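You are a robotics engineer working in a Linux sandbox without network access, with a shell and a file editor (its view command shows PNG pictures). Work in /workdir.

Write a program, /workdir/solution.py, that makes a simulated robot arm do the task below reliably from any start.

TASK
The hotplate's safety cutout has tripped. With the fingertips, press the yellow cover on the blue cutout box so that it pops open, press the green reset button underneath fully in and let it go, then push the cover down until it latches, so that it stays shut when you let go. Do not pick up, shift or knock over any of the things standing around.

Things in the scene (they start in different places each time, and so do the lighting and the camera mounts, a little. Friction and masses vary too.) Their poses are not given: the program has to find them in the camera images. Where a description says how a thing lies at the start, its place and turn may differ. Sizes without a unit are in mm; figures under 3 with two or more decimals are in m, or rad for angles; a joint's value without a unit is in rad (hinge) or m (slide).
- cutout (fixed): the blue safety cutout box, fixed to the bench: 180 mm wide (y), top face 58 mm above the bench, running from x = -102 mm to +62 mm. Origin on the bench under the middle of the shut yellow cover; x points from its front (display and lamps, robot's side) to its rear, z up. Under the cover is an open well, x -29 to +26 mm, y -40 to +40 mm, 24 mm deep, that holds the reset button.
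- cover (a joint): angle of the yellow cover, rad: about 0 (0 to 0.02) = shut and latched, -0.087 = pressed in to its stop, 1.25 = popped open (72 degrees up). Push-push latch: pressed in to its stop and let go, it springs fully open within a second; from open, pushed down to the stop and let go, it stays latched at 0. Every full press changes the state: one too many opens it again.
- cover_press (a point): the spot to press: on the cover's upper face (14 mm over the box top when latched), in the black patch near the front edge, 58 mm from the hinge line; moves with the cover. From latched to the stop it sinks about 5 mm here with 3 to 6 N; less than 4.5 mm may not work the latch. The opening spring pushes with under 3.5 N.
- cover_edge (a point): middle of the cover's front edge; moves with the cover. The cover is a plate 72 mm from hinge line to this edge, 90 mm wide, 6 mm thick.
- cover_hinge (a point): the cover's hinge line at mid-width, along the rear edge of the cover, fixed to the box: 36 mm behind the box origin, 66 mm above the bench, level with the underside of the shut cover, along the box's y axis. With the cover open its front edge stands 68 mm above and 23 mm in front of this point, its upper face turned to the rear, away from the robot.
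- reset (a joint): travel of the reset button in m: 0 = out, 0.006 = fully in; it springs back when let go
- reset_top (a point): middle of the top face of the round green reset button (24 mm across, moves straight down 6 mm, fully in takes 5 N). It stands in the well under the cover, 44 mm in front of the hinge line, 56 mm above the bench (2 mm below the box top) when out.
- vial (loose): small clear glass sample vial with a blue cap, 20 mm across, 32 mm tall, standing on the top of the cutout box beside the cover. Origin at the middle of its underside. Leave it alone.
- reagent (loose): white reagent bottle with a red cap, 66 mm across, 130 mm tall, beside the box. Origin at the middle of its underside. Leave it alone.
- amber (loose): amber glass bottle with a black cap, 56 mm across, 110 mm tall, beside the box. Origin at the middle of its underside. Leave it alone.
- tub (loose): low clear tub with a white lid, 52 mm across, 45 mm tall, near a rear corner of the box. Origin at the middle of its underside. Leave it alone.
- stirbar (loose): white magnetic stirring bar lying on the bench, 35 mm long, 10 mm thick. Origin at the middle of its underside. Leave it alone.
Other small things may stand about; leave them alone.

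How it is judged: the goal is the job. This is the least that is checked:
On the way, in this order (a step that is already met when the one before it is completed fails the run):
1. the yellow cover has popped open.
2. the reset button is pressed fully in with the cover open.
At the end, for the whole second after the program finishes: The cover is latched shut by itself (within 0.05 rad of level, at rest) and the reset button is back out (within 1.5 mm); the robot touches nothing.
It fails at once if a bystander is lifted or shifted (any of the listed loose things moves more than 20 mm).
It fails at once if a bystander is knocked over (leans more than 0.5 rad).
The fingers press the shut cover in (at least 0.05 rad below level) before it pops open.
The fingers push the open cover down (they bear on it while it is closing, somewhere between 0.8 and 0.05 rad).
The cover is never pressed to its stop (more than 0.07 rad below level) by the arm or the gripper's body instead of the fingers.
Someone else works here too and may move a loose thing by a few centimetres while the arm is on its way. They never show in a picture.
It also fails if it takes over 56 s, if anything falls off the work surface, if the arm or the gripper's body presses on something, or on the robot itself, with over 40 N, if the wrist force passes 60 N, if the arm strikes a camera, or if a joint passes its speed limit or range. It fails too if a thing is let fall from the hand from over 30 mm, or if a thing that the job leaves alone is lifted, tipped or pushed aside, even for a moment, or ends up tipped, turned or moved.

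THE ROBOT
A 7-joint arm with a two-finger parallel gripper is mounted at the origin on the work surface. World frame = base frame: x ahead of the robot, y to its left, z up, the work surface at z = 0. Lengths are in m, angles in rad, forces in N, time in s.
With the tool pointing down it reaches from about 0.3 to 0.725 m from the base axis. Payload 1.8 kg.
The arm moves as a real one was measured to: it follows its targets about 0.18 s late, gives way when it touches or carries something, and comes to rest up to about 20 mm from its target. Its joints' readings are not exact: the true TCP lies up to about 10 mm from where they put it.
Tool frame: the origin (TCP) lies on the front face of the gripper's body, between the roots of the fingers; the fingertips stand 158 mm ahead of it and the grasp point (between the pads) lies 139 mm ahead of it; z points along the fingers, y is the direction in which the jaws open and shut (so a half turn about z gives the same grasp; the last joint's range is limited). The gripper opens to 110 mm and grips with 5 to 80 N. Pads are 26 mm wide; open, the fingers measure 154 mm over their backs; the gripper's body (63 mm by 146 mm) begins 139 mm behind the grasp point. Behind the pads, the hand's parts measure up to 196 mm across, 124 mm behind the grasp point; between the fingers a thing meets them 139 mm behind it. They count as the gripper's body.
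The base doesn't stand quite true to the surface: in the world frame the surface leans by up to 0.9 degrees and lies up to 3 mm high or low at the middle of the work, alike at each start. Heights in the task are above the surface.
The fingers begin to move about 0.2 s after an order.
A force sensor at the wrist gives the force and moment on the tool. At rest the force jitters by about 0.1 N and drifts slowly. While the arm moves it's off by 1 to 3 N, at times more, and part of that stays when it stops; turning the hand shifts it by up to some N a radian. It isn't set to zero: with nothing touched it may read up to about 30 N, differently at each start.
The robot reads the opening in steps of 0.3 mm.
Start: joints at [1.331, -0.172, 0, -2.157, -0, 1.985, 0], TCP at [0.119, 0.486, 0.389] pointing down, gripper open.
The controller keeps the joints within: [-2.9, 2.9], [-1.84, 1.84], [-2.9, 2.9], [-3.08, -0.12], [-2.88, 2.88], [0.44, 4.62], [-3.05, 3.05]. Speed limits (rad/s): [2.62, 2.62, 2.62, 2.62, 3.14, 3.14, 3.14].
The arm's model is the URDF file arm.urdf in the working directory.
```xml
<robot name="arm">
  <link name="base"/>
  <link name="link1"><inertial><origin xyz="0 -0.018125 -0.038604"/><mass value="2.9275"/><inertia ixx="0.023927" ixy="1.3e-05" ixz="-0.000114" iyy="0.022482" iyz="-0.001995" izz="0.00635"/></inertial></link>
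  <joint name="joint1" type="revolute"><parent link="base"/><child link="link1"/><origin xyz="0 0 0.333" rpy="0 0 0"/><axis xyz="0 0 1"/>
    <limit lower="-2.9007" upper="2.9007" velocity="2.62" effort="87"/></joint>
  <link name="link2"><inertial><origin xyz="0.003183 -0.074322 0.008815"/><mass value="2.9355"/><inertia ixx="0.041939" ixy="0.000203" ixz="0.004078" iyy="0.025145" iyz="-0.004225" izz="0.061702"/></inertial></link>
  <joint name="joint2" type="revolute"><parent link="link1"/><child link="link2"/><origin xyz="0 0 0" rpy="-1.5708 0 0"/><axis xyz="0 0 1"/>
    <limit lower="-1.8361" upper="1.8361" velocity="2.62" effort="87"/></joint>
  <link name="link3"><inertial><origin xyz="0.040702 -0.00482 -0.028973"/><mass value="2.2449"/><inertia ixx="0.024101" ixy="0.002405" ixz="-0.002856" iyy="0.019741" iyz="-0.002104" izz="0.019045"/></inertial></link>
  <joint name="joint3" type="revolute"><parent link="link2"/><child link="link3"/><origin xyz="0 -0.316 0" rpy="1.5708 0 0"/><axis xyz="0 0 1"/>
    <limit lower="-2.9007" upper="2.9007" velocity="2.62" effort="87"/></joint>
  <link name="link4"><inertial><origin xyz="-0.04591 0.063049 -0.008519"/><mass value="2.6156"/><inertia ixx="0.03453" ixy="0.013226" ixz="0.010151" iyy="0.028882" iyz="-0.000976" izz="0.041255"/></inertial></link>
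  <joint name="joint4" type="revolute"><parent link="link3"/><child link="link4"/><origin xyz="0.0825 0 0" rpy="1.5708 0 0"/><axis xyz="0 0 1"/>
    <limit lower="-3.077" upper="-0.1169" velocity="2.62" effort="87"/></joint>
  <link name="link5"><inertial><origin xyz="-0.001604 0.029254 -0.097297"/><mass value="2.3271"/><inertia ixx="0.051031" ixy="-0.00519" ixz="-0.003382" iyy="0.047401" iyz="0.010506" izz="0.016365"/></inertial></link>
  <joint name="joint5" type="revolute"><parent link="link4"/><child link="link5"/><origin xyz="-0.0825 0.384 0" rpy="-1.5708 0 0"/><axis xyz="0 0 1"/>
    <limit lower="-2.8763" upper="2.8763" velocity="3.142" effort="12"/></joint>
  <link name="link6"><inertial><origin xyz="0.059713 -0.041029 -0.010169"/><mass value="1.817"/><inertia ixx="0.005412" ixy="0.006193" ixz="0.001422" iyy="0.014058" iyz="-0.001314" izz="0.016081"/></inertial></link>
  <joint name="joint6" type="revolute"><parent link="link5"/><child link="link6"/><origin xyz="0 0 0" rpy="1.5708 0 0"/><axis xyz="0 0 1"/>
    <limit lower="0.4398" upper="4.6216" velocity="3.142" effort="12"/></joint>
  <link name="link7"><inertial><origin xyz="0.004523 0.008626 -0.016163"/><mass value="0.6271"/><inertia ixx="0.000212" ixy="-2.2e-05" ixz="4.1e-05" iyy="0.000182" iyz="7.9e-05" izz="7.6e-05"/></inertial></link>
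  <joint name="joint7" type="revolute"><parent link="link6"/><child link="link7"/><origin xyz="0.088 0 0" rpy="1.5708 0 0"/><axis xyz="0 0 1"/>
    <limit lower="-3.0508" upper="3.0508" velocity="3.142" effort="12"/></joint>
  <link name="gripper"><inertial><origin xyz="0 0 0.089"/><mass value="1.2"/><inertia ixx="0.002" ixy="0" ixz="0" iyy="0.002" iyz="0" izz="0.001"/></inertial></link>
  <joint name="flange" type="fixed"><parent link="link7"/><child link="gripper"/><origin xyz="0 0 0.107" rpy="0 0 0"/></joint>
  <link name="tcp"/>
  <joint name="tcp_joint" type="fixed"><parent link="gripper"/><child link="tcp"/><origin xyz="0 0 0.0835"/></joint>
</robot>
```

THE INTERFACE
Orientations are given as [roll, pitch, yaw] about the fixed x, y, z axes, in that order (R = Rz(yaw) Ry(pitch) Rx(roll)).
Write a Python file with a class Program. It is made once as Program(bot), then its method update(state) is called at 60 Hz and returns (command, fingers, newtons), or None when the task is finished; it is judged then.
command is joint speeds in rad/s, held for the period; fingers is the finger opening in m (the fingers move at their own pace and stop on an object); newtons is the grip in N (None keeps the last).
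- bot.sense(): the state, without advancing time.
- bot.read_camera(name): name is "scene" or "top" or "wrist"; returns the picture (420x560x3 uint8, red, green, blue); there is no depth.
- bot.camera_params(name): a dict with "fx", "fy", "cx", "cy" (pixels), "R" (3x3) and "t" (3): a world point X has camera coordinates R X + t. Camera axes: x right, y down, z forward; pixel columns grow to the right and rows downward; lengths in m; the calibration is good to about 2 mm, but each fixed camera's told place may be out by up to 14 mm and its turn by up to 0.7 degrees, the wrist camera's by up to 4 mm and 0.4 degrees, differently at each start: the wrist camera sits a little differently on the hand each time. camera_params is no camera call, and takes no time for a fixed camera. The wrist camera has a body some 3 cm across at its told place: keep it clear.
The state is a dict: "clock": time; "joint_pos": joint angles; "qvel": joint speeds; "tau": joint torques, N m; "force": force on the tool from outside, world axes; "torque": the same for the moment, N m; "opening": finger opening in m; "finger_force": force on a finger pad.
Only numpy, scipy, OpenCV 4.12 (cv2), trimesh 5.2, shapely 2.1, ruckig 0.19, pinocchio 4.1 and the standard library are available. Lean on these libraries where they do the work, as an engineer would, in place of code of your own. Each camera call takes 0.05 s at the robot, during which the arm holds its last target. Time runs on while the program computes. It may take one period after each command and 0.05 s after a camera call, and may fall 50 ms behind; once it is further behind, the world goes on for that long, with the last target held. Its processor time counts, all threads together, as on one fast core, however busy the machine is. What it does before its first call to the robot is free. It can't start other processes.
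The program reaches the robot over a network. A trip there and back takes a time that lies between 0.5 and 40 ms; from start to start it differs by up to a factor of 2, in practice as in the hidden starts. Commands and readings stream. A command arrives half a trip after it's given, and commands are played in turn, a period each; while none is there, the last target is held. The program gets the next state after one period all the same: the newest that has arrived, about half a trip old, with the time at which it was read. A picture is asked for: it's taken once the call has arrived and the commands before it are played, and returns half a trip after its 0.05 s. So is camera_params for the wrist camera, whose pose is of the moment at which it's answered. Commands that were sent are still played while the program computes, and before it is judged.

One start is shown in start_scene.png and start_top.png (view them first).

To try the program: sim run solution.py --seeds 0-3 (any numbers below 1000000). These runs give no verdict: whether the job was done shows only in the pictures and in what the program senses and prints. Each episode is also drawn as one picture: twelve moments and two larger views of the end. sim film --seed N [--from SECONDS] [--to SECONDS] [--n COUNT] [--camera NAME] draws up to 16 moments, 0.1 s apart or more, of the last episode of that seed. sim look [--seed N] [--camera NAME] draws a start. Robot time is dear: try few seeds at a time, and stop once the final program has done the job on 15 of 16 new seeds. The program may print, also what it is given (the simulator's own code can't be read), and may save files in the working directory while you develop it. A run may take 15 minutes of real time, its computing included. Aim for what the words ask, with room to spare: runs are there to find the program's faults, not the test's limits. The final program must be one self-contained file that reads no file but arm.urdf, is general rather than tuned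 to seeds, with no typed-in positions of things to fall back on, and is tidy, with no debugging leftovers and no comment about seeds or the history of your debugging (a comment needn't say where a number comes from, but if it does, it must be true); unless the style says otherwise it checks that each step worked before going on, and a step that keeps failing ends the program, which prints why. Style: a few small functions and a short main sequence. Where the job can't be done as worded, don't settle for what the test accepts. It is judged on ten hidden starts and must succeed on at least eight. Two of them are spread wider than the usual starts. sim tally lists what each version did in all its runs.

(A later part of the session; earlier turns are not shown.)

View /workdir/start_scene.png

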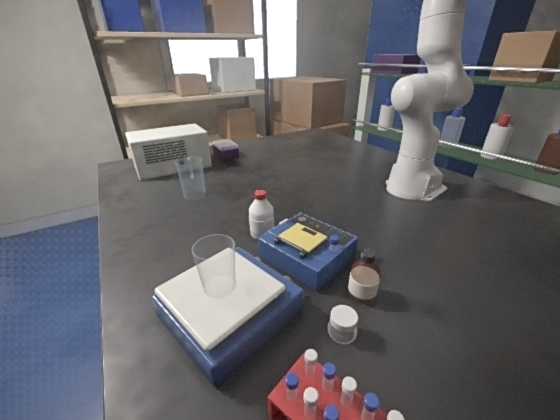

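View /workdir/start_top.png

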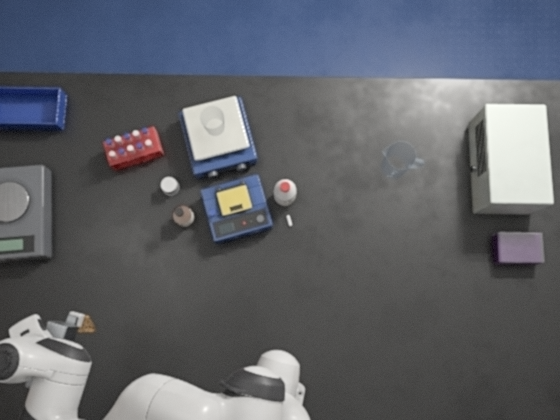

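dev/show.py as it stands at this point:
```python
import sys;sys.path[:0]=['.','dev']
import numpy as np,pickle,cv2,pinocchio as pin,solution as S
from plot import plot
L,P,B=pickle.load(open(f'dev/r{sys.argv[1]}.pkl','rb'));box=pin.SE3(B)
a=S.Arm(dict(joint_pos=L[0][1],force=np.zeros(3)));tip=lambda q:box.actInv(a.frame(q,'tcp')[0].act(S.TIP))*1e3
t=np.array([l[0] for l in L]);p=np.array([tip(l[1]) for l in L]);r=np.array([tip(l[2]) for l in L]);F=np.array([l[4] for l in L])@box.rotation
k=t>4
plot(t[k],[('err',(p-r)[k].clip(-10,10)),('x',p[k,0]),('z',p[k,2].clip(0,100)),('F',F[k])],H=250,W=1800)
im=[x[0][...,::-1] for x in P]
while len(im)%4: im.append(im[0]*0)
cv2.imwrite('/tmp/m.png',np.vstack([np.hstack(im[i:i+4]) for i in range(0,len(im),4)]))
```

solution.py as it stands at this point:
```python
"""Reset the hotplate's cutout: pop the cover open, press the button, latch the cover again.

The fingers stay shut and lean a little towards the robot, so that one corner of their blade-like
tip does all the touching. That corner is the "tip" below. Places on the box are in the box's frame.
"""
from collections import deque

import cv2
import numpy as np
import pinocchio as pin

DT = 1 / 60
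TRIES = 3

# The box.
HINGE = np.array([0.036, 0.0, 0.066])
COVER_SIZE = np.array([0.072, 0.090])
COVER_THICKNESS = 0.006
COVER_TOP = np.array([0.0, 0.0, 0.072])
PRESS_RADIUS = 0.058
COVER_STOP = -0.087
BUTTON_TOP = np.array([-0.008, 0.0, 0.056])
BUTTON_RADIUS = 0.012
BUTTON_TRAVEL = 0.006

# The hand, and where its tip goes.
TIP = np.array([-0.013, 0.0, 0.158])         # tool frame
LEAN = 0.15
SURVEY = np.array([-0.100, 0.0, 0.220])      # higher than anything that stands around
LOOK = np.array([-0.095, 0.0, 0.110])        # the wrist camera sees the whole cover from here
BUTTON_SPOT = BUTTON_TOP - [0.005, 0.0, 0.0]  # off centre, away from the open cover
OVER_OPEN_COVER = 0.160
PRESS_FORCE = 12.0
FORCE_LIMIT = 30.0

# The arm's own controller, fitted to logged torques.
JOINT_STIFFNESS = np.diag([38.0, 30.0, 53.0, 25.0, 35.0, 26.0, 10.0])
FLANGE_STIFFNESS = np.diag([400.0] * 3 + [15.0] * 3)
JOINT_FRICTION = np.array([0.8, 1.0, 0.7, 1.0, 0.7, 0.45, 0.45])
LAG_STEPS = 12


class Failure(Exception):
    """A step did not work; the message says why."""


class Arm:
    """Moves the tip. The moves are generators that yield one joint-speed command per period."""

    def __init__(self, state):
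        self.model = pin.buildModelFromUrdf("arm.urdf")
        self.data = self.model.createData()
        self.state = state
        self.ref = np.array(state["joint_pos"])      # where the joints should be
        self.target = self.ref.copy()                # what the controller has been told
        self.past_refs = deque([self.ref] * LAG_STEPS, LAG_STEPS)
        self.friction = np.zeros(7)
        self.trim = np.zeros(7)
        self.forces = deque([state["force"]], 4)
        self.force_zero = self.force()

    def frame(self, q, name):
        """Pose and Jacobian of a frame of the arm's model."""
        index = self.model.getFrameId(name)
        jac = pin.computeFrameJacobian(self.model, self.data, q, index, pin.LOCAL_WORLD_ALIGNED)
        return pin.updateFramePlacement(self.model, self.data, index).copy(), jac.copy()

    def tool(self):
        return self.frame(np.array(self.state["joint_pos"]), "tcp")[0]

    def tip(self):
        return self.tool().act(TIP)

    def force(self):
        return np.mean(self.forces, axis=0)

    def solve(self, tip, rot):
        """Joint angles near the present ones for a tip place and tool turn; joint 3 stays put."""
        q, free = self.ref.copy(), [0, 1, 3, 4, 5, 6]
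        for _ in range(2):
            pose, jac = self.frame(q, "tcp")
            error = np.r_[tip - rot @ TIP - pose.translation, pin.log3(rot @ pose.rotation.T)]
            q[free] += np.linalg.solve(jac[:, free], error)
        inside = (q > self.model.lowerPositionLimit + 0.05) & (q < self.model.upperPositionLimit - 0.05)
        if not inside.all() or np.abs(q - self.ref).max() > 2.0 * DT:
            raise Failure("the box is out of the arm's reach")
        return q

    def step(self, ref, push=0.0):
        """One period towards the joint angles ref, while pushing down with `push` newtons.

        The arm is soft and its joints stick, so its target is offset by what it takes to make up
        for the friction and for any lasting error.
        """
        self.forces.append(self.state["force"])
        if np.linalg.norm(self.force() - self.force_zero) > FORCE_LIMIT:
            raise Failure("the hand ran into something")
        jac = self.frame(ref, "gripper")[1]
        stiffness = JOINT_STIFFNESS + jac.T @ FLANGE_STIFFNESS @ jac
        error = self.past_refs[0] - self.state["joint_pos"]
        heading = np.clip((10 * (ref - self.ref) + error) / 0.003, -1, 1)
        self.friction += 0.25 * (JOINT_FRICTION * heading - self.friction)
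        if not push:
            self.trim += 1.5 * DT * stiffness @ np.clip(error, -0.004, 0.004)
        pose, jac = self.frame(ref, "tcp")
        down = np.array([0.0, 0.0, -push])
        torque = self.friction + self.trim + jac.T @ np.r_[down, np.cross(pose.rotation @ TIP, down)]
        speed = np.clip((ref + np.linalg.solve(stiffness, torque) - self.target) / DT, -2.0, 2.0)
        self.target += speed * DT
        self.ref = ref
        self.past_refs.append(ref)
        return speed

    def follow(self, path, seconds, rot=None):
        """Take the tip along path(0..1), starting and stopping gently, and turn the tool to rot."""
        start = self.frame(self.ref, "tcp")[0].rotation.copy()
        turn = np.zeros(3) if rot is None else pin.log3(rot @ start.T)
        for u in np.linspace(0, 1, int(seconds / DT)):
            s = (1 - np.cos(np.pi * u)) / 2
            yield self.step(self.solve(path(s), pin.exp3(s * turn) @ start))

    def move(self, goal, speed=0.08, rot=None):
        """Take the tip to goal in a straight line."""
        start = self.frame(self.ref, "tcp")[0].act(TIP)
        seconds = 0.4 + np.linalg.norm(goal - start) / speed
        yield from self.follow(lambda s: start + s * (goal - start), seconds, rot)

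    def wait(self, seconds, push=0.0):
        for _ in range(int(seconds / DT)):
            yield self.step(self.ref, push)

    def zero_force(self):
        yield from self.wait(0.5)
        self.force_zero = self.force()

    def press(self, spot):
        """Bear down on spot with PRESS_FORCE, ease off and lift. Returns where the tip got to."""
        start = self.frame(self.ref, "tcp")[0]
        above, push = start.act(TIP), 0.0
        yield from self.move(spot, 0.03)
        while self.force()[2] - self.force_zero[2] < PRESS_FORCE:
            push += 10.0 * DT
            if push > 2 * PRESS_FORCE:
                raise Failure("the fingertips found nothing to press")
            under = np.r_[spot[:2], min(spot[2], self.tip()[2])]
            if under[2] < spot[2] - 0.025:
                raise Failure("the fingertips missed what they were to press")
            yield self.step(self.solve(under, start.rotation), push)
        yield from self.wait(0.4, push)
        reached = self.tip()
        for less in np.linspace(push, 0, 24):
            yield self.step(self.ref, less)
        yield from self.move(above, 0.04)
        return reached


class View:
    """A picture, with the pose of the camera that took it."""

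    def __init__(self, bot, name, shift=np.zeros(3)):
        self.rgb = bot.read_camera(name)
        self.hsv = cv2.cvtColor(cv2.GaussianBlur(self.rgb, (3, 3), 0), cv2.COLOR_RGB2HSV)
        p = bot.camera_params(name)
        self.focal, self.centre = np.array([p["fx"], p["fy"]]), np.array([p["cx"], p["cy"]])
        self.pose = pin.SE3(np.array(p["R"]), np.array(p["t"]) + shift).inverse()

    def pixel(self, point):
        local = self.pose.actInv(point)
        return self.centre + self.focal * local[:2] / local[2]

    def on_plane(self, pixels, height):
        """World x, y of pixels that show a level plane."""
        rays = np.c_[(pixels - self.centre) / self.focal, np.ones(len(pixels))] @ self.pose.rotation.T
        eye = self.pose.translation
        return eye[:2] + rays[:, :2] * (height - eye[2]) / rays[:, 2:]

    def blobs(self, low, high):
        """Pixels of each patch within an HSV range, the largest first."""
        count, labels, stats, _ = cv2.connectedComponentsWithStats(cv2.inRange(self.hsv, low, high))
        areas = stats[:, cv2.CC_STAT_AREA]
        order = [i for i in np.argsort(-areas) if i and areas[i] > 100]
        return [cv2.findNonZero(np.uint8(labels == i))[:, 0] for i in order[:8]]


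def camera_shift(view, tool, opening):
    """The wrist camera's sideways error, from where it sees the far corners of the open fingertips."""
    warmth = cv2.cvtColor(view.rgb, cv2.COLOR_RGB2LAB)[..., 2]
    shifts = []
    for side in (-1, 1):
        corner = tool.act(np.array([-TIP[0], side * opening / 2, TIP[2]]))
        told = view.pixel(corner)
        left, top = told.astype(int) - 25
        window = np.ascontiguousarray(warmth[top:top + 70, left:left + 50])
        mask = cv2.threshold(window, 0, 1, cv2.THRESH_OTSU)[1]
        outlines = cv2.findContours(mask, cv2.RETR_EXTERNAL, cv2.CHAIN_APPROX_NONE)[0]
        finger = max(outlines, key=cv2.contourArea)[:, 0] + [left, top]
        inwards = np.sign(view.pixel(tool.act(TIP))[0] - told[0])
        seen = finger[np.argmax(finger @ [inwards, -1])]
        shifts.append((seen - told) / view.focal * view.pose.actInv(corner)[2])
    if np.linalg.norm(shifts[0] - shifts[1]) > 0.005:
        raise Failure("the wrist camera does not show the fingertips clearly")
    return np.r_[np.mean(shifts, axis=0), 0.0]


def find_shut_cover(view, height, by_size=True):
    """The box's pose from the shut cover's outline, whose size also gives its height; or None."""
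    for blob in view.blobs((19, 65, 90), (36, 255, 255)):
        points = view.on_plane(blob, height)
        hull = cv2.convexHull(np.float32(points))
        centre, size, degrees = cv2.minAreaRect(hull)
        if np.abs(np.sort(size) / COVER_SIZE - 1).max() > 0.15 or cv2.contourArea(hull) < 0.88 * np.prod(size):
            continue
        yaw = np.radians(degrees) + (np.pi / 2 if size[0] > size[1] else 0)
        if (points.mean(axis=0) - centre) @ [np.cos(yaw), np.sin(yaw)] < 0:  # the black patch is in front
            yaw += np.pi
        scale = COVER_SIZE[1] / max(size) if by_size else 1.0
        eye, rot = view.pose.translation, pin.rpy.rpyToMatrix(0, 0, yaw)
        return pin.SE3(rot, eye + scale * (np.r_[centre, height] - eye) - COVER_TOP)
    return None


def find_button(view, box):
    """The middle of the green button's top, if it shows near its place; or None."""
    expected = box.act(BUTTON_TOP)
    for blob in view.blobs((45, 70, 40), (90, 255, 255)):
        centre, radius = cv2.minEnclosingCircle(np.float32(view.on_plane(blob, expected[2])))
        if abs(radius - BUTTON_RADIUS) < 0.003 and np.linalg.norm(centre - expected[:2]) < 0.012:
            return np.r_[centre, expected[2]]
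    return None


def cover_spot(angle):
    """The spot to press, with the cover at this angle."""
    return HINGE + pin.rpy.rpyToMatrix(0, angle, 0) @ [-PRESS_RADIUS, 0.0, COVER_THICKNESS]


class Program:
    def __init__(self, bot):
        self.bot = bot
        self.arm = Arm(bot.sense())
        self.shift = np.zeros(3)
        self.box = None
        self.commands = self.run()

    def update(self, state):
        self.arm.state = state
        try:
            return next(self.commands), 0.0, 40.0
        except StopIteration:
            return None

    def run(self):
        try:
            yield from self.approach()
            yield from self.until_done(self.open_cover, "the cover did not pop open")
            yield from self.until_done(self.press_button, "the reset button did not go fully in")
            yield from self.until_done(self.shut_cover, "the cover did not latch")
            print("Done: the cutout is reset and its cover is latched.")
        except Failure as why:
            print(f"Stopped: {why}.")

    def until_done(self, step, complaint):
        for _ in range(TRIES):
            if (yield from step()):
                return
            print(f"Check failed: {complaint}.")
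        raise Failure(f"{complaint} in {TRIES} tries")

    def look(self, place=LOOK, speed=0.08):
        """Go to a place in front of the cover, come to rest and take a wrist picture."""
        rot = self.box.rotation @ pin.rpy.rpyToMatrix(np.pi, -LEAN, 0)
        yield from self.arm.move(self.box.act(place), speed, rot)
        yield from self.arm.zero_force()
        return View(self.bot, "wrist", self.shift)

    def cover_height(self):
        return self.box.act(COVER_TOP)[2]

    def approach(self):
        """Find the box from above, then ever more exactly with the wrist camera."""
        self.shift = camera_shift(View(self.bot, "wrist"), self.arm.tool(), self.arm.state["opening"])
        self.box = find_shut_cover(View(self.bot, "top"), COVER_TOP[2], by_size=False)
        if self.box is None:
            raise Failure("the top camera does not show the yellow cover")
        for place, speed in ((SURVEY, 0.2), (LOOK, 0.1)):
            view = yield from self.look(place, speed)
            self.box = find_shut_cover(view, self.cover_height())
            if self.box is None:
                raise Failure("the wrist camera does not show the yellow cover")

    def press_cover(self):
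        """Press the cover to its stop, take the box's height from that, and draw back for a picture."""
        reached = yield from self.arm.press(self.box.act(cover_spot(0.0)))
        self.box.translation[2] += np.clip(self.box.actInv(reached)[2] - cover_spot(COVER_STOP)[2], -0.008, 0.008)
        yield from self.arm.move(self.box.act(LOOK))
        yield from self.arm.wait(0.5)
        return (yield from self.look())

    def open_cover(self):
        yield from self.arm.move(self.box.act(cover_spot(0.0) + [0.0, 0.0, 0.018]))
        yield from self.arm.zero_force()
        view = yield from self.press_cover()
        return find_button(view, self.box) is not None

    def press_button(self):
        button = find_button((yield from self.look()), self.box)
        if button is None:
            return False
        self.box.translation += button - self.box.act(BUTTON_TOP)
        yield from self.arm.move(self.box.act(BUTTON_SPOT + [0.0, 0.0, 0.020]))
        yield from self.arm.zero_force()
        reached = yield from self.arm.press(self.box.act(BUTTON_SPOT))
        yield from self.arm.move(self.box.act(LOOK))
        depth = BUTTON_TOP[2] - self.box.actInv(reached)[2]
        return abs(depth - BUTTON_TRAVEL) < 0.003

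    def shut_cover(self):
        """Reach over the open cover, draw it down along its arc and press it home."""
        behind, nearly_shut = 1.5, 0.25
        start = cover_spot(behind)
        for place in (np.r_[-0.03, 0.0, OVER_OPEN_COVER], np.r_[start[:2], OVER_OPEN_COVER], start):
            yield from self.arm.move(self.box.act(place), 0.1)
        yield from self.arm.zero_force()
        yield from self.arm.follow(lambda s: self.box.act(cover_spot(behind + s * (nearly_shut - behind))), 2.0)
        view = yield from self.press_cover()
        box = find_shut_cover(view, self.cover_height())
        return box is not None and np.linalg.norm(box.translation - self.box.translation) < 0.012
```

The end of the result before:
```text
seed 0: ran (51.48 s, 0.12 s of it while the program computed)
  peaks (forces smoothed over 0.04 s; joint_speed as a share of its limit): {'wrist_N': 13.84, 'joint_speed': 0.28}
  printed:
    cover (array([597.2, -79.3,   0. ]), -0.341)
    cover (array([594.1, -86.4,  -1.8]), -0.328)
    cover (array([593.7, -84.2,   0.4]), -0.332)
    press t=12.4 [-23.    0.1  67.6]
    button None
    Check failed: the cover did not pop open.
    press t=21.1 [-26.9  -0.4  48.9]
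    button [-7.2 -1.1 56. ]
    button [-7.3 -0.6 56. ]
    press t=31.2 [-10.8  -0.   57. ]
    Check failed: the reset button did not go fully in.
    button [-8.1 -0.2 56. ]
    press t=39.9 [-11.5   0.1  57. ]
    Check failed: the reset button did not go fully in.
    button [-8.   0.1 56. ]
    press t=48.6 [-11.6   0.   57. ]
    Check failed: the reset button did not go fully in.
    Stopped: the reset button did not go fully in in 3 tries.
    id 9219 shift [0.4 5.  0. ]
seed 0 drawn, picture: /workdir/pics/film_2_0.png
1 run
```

```bash
cd /workdir; python dev/show.py 9219
```

View /tmp/m.png

View /tmp/p.png

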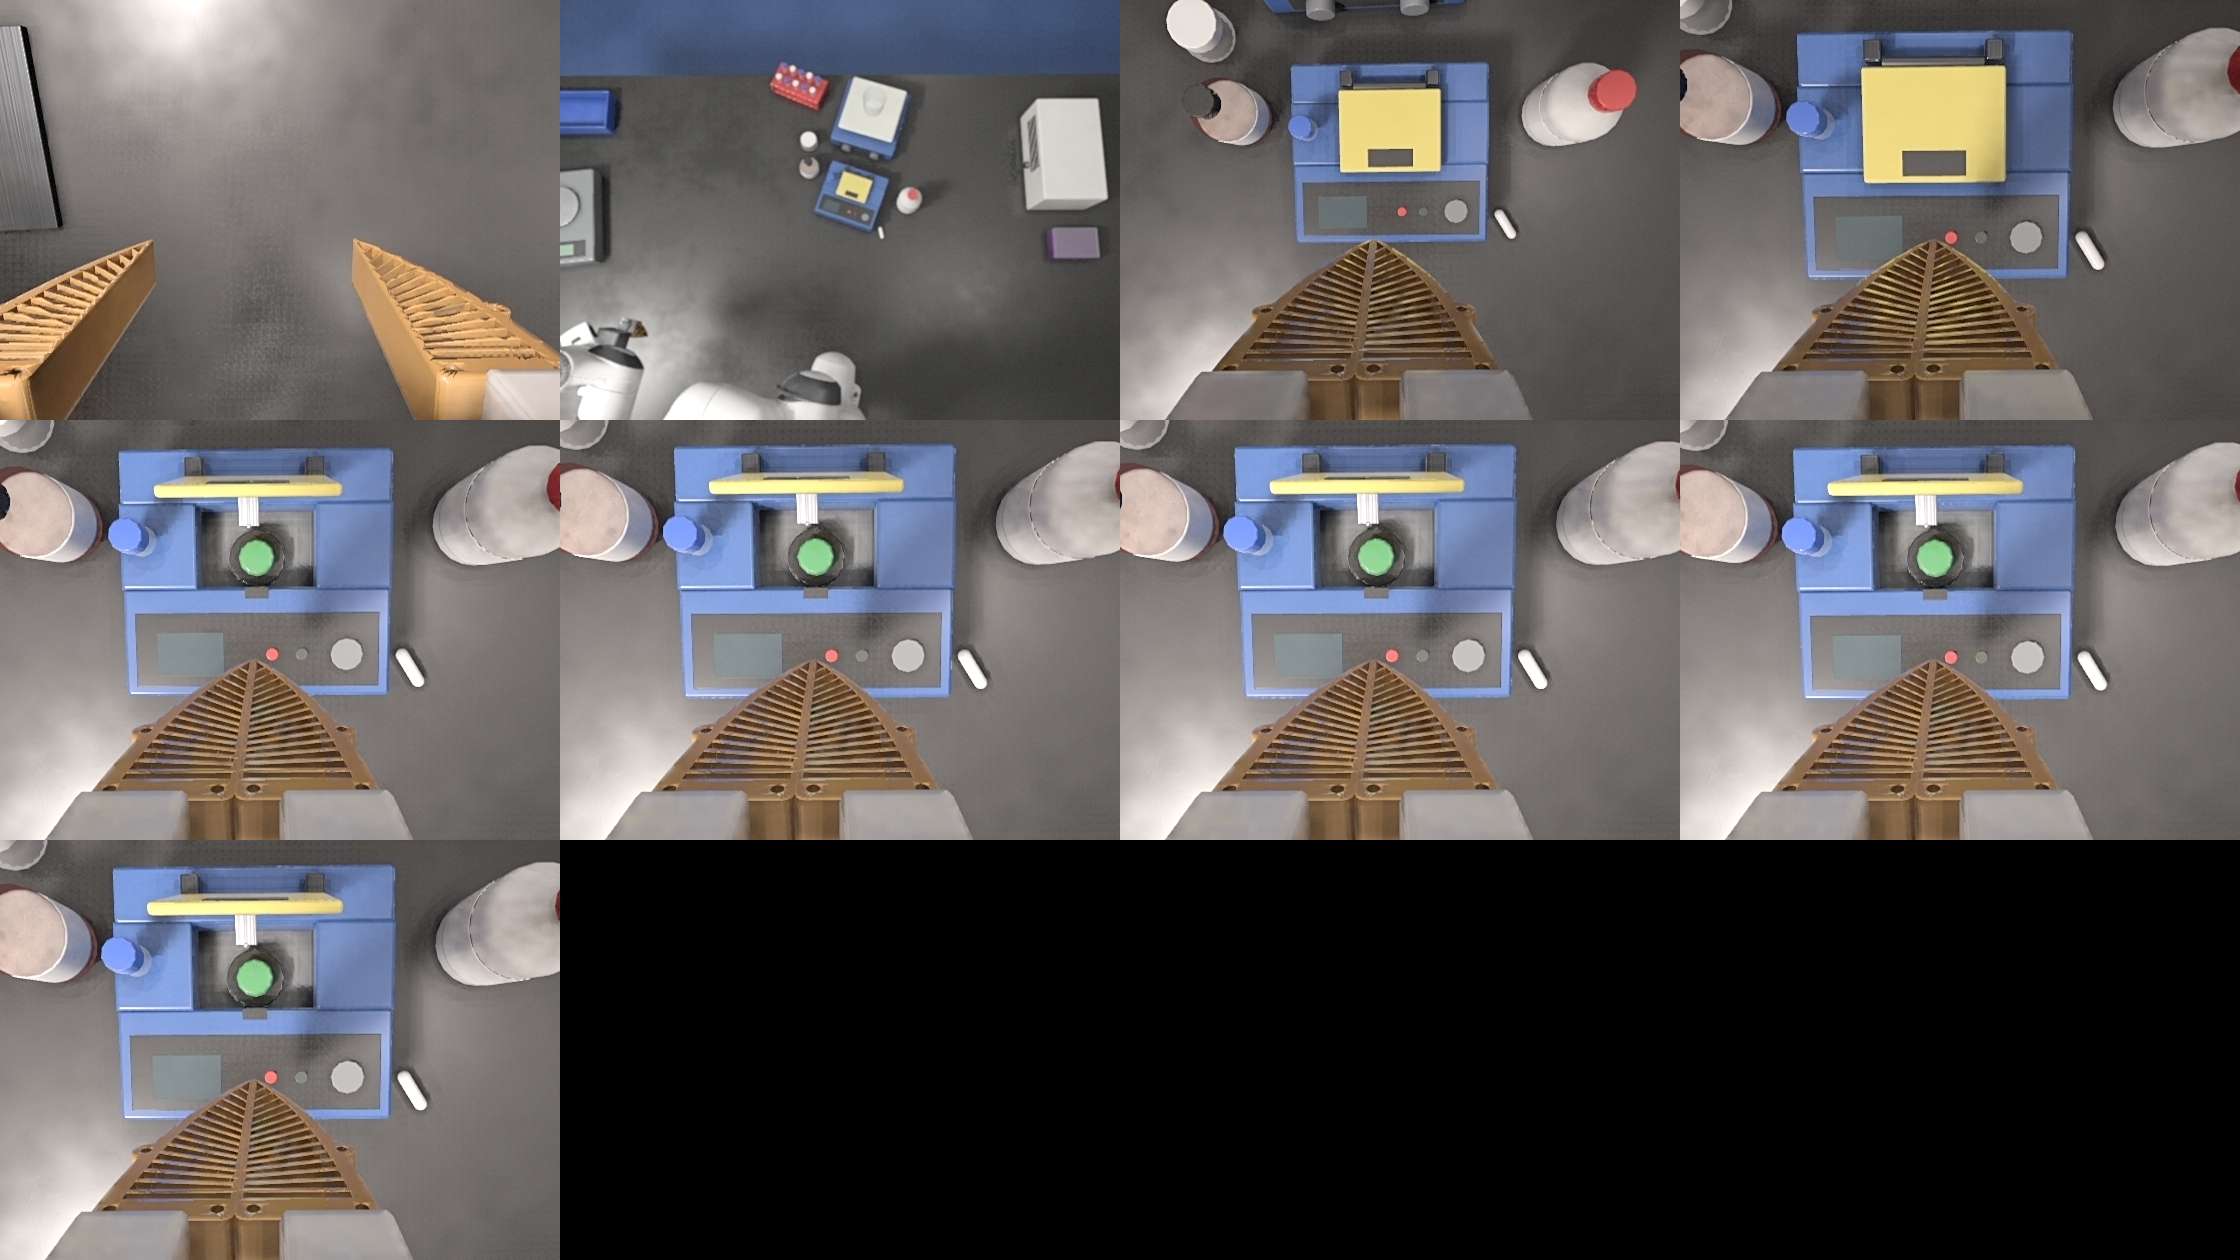

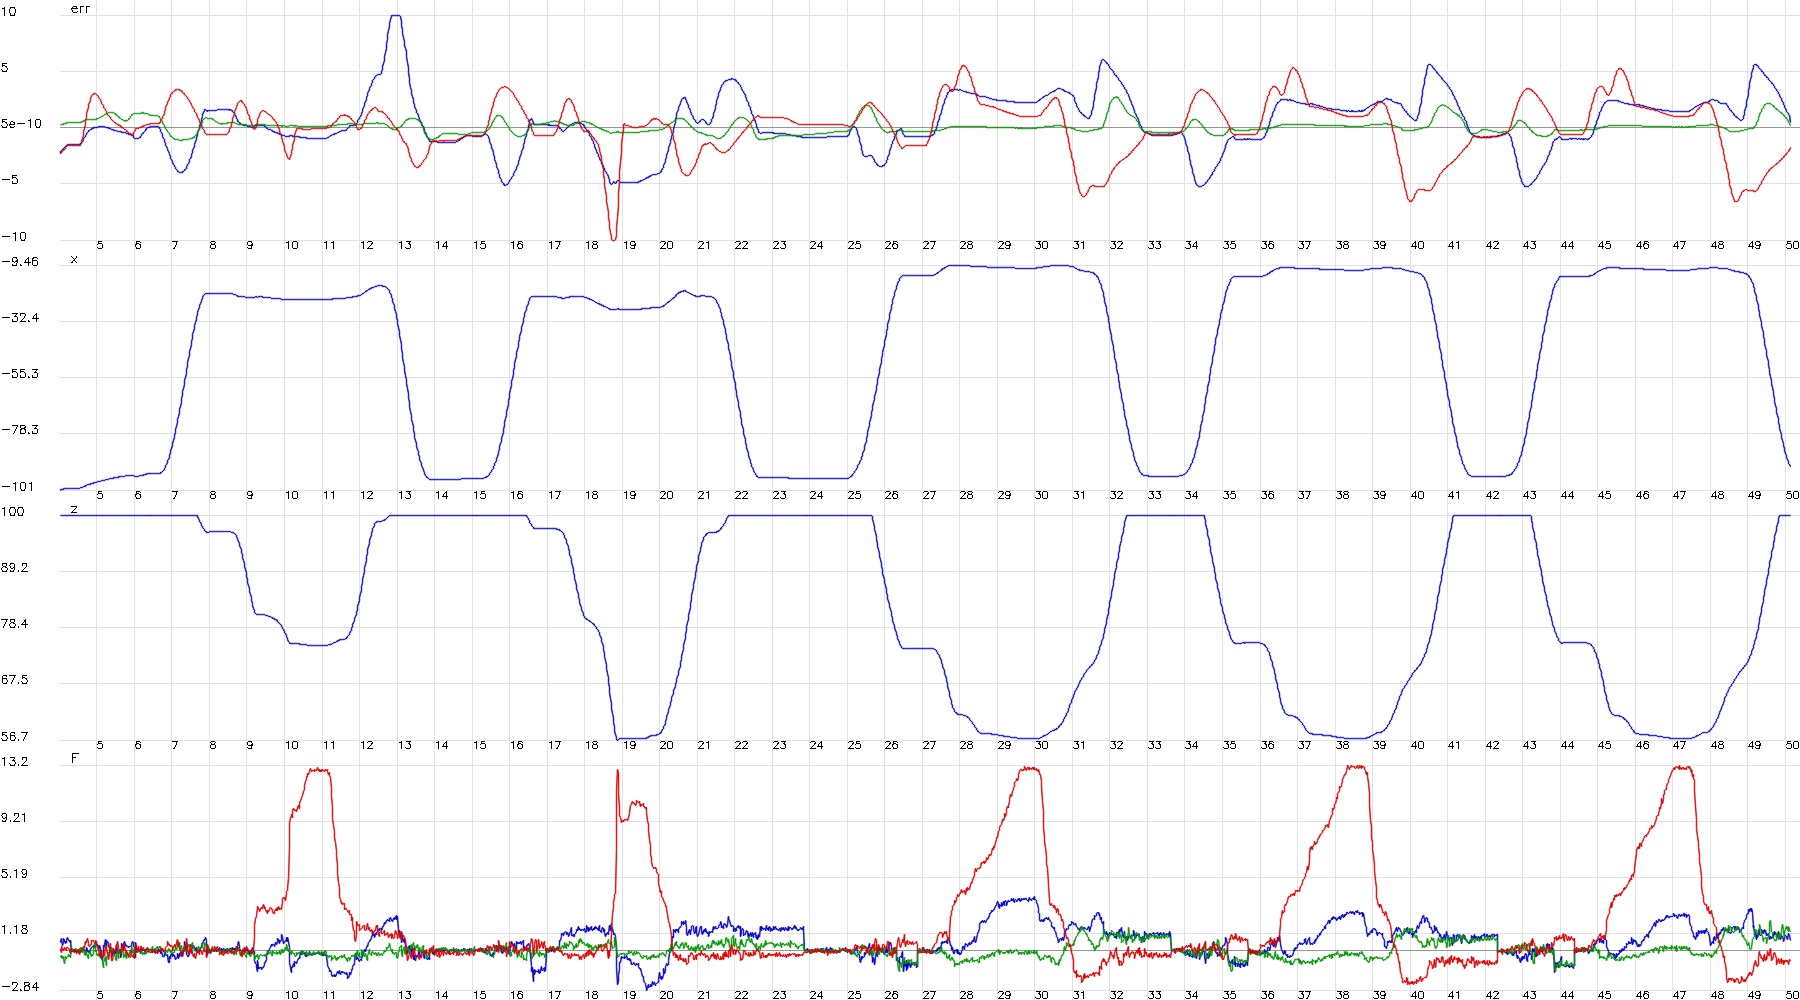

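```bash
cd /workdir; cat > dev/ld.py <<'E'
import sys;sys.path[:0]=['.','dev']
import numpy as np,pickle,cv2,pinocchio as pin,solution as S
np.set_printoptions(precision=4,suppress=True,linewidth=170)
def view(p):
    class B:
        def read_camera(s,n):return p[0]
        def camera_params(s,n):
            T=np.linalg.inv(p[3]);return dict(fx=p[1][0],fy=p[1][1],cx=p[2][0],cy=p[2][1],R=T[:3,:3],t=T[:3,3])
    return S.View(B(),'')
E
cat > dev/a5.py <<'E'
from ld import *
L,P,B=pickle.load(open('dev/r9219.pkl','rb'))
for p in P[4:]:
    v=view(p);box=pin.SE3(p[4]);e=box.act(S.BUTTON_TOP);u=v.pixel(e).astype(int);print(v.hsv[u[1],u[0]])
    for b in v.blobs((45, 70, 40), (90, 255, 255)):
        c,r=cv2.minEnclosingCircle(np.float32(v.on_plane(b,e[2])));print(len(b),c-e[:2],r)
m=cv2.inRange(view(P[4]).hsv,(45,70,40),(90,255,255))
cv2.imwrite('/tmp/z.png',cv2.resize(np.hstack([P[4][0][40:190,180:330,::-1],cv2.cvtColor(m,8)[40:190,180:330]]),None,fx=5,fy=5))
E
python dev/a5.py
```

View /tmp/z.png

```text
[ 62  84 212]
874 [-0.0069  0.001 ] 0.00889092031866312
[ 62  82 214]
894 [ 0.0004 -0.0013] 0.012226388789713383
[ 62  82 215]
917 [ 0.0005 -0.0008] 0.012227693572640419
[ 62  84 213]
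899 [-0.0001 -0.0001] 0.01204113569110632
[ 63  84 212]
923 [0.     0.0001] 0.012324731796979904
```

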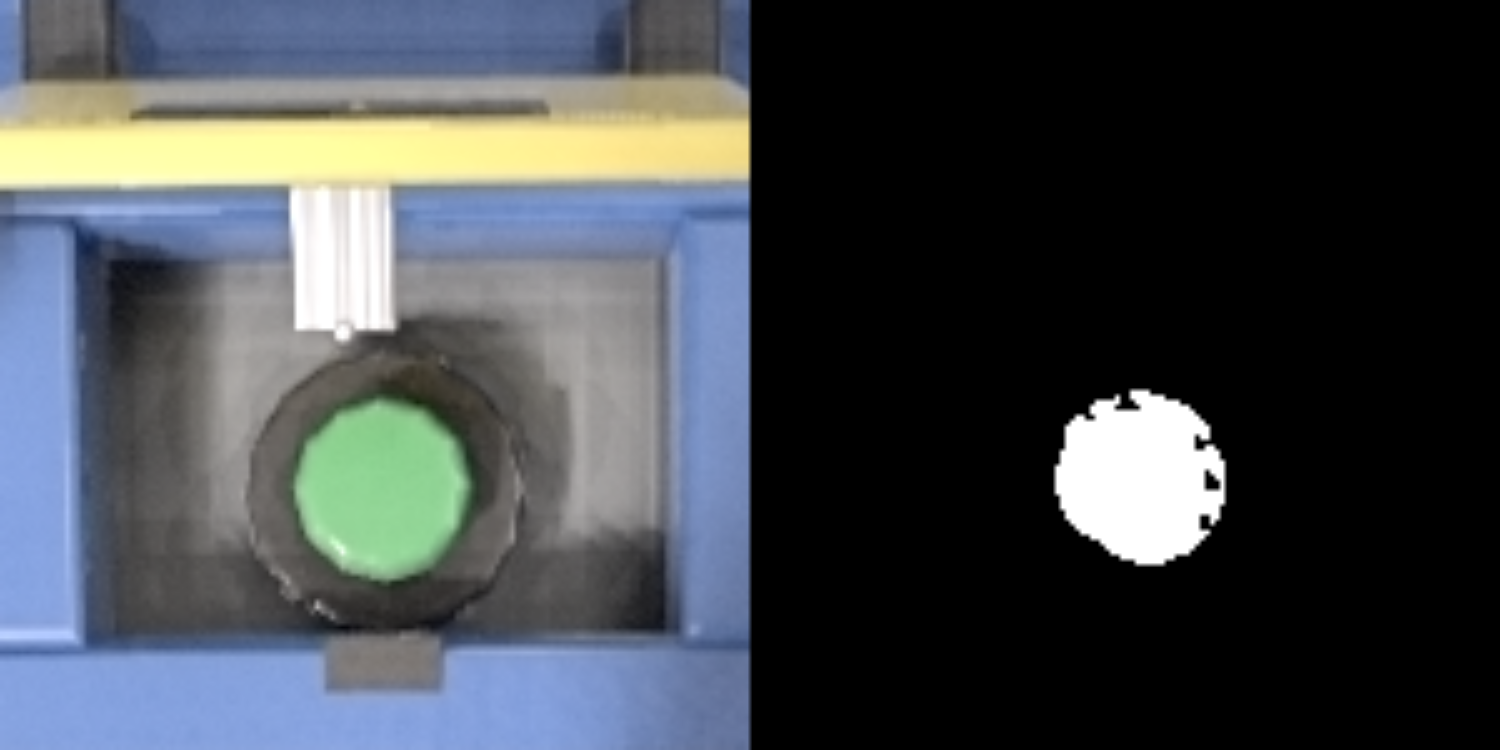

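```bash
cd /workdir; sim film --seed 0 --from 25.5 --to 30 --n 6 --camera wrist;  sim film --seed 0 --from 24.5 --to 30 --n 4 --camera scene
cat > dev/a6.py <<'E'
from ld import *
L,P,B=pickle.load(open('dev/r9219.pkl','rb'))
v=view(P[4]);box=pin.SE3(P[4][4]);print(box.actInv(v.pose.translation))
for px,z in(((249,106),.12),((249,106),.13),((249,77),.134),((249,64),.136),((256,178),.058),((256,167),.058)):
    print(px,box.actInv(np.r_[v.on_plane(np.array([px]),box.translation[2]+z)[0],box.translation[2]+z]))
E
python dev/a6.py; ls -t pics | head -3
```

```text
picture: /workdir/pics/part_0_0.png
picture: /workdir/pics/part_1_0.png
[-0.0327 -0.0119  0.3417]
(249, 106) [0.0015 0.001  0.12  ]
(249, 106) [-0.0001  0.0004  0.13  ]
(249, 77) [0.0131 0.0001 0.134 ]
(249, 64) [ 0.0187 -0.0001  0.136 ]
(256, 178) [-0.0367  0.0001  0.058 ]
(256, 167) [-0.0293  0.0001  0.058 ]
part_1_0.png
part_0_0.png
film_2_0.png
```

View /workdir/pics/part_0_0.png

View /workdir/pics/part_1_0.png

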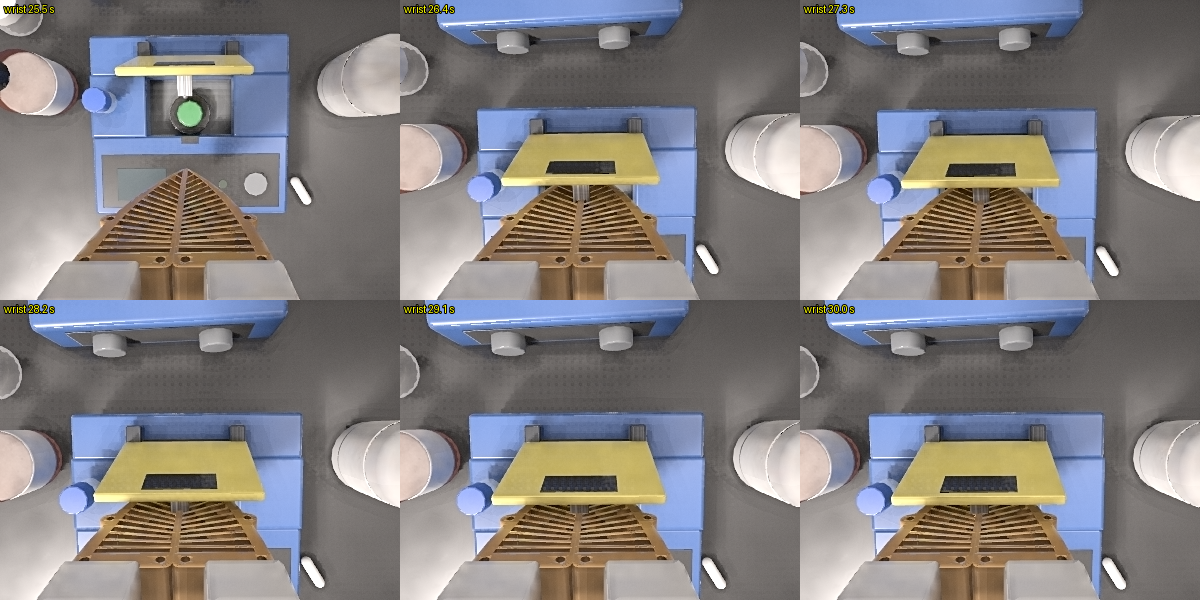

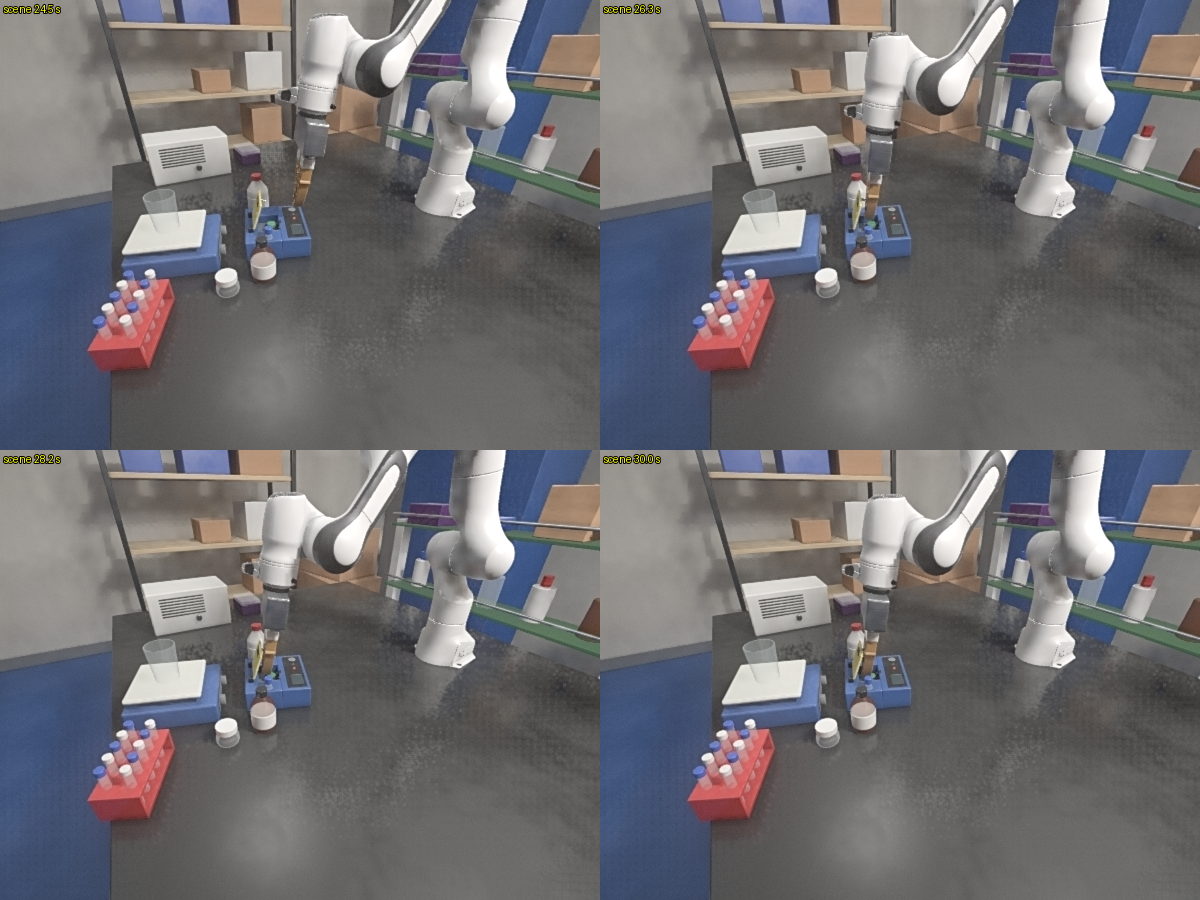

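```bash
cd /workdir; python - <<'E'
s=open('solution.py').read()
def rep(a,b):
    global s
    assert s.count(a)==1,a
    s=s.replace(a,b)
rep('''LEAN = 0.15
''','''LEAN = 0.15
BUTTON_LEAN = 0.30                           # clears the latch tab under the open cover
''')
rep('''BUTTON_SPOT = BUTTON_TOP - [0.005, 0.0, 0.0]  # off centre, away from the open cover
''','''BUTTON_SPOT = BUTTON_TOP - [0.004, 0, 0]     # off centre, away from the open cover
''')
rep('''        return reached

''','''        return reached

    def relax(self):
        """Stop pushing: bring the target to where the arm is."""
        speed = (self.state["joint_pos"] - self.target) / 0.5
        for _ in range(int(0.5 / DT)):
            yield speed

''')
rep("(19, 65, 90)","(19, 55, 90)")
rep('''(45, 70, 40), (90, 255, 255)):
        centre, radius = cv2.minEnclosingCircle(np.float32(view.on_plane(blob, expected[2])))
''','''(42, 40, 60), (90, 255, 255)):
        points = view.on_plane(blob, expected[2])
        centre, radius = points.mean(axis=0), np.sqrt(2 * points.var(axis=0).sum())
''')
rep('''            print(f"Stopped: {why}.")
''','''            print(f"Stopped: {why}.")
            yield from self.arm.relax()
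''')
i=s.index('    def look(self')
s=s[:i]+'''    def go(self, place, speed=0.08, lean=LEAN):
        """Take the tip to a place on the box, with the hand square to the box."""
        rot = self.box.rotation @ pin.rpy.rpyToMatrix(np.pi, -lean, 0)
        yield from self.arm.move(self.box.act(place), speed, rot)

    def look(self, place=LOOK, speed=0.08):
        """Go to a place in front of the cover, come to rest and take a wrist picture."""
        yield from self.go(place, speed)
        yield from self.arm.settle(0.8)
        return View(self.bot, "wrist", self.shift)

    def approach(self):
        """Find the box from above, then ever more exactly with the wrist camera."""
        self.shift = camera_shift(View(self.bot, "wrist"), self.arm.tool(), self.arm.state["opening"])
        self.box = find_shut_cover(View(self.bot, "top"), COVER_TOP[2], by_size=False)
        if self.box is None:
            raise Failure("the top camera does not show the yellow cover")
        for place, speed in ((SURVEY, 0.2), (LOOK, 0.1)):
            view = yield from self.look(place, speed)
            self.box = find_shut_cover(view, self.box.act(COVER_TOP)[2])
            if self.box is None:
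                raise Failure("the wrist camera does not show the yellow cover")

    def cover_state(self):
        """Draw back and see whether the cover is "open" or "shut". A guess could undo a good press."""
        for _ in range(TRIES):
            view = yield from self.look()
            button = find_button(view, self.box)
            if button is not None:
                self.box.translation += button - self.box.act(BUTTON_TOP)
                return "open"
            box = find_shut_cover(view, self.box.act(COVER_TOP)[2])
            if box is not None and np.linalg.norm(box.translation - self.box.translation) < 0.012:
                return "shut"
        raise Failure("the cover looks neither open nor shut")

    def open_cover(self):
        """Press the cover to its stop, which also gives the box's exact height, and let it go."""
        yield from self.go(cover_spot(0.0) + [0.0, 0.0, 0.018])
        yield from self.arm.settle(0.5)
        reached = yield from self.arm.press(self.box.act(cover_spot(0.0)))
        if (yield from self.cover_state()) != "open":
            return False
        self.box.translation[2] += self.box.actInv(reached)[2] - cover_spot(COVER_STOP)[2]
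        return True

    def press_button(self):
        """Press the button, coming in along the fingers, and check how deep it went."""
        back = 0.02 * np.array([-np.sin(BUTTON_LEAN), 0.0, np.cos(BUTTON_LEAN)])
        yield from self.go(BUTTON_SPOT + back, 0.06, BUTTON_LEAN)
        yield from self.arm.settle(0.6)
        reached = yield from self.arm.press(self.box.act(BUTTON_SPOT))
        depth = BUTTON_TOP[2] - self.box.actInv(reached)[2]
        if (yield from self.cover_state()) != "open":
            raise Failure("the cover fell shut while the button was pressed")
        return abs(depth - BUTTON_TRAVEL) < 0.0025

    def shut_cover(self):
        """Reach over the open cover, draw it down along its arc and press it home."""
        behind, nearly_shut = 1.5, 0.25
        start = cover_spot(behind)
        for place in (np.r_[-0.04, 0.0, OVER_OPEN_COVER], np.r_[start[:2], OVER_OPEN_COVER], start):
            yield from self.go(place, 0.1)
        yield from self.arm.settle(0.5)
        yield from self.arm.follow(lambda s: self.box.act(cover_spot(behind + s * (nearly_shut - behind))), 2.0)
        yield from self.arm.press(self.box.act(cover_spot(0.0)))
        return (yield from self.cover_state()) == "shut"
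'''
rep('''    def zero_force(self):
        yield from self.wait(0.5)
''','''    def settle(self, seconds):
        """Come to rest, touching nothing, and zero the force sensor."""
        yield from self.wait(seconds)
''')
open('solution.py','w').write(s)
E
cat solution.py dev/wrap.txt > dev/dbg.py; sim run dev/dbg.py --seeds 0-1
```

```text
seed 0: ran (37.07 s, 0.12 s of it while the program computed)
  peaks (forces smoothed over 0.04 s; joint_speed as a share of its limit): {'wrist_N': 13.02, 'joint_speed': 0.28}
  printed:
    cover (array([596.8, -79.3,   0. ]), -0.327)
    cover (array([593.5, -86.3,   4. ]), -0.325)
    cover (array([593.2, -84.3,   1.7]), -0.327)
    press t=12.9 [-22.5   0.3  66.2]
    button [-9.   0.3 56. ]
    press t=21.8 [-13.3   0.3  48.4]
    button [-8.   0.1 56. ]
    press t=33.5 [-23.    0.5  66.8]
    button None
    cover (array([593.1, -84. ,   2.1]), -0.327)
    Done: the cutout is reset and its cover is latched.
    id 9219 shift [0.4 5.  0. ]
seed 1: ran (7.46 s, 0.12 s of it while the program computed)
  peaks (forces smoothed over 0.04 s; joint_speed as a share of its limit): {'wrist_N': 2.22, 'joint_speed': 0.61}
  printed:
    cover (array([542.7, 212.2,   0. ]), 3.104)
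    cover (array([559.1, 178.2,  -0.2]), -0.035)
    Stopped: the box is out of the arm's reach.
    id 9516 shift [-3.2  4.7  0. ]
seed 0 drawn, picture: /workdir/pics/film_4_0.png
seed 1 drawn, picture: /workdir/pics/film_4_1.png
2 run
```

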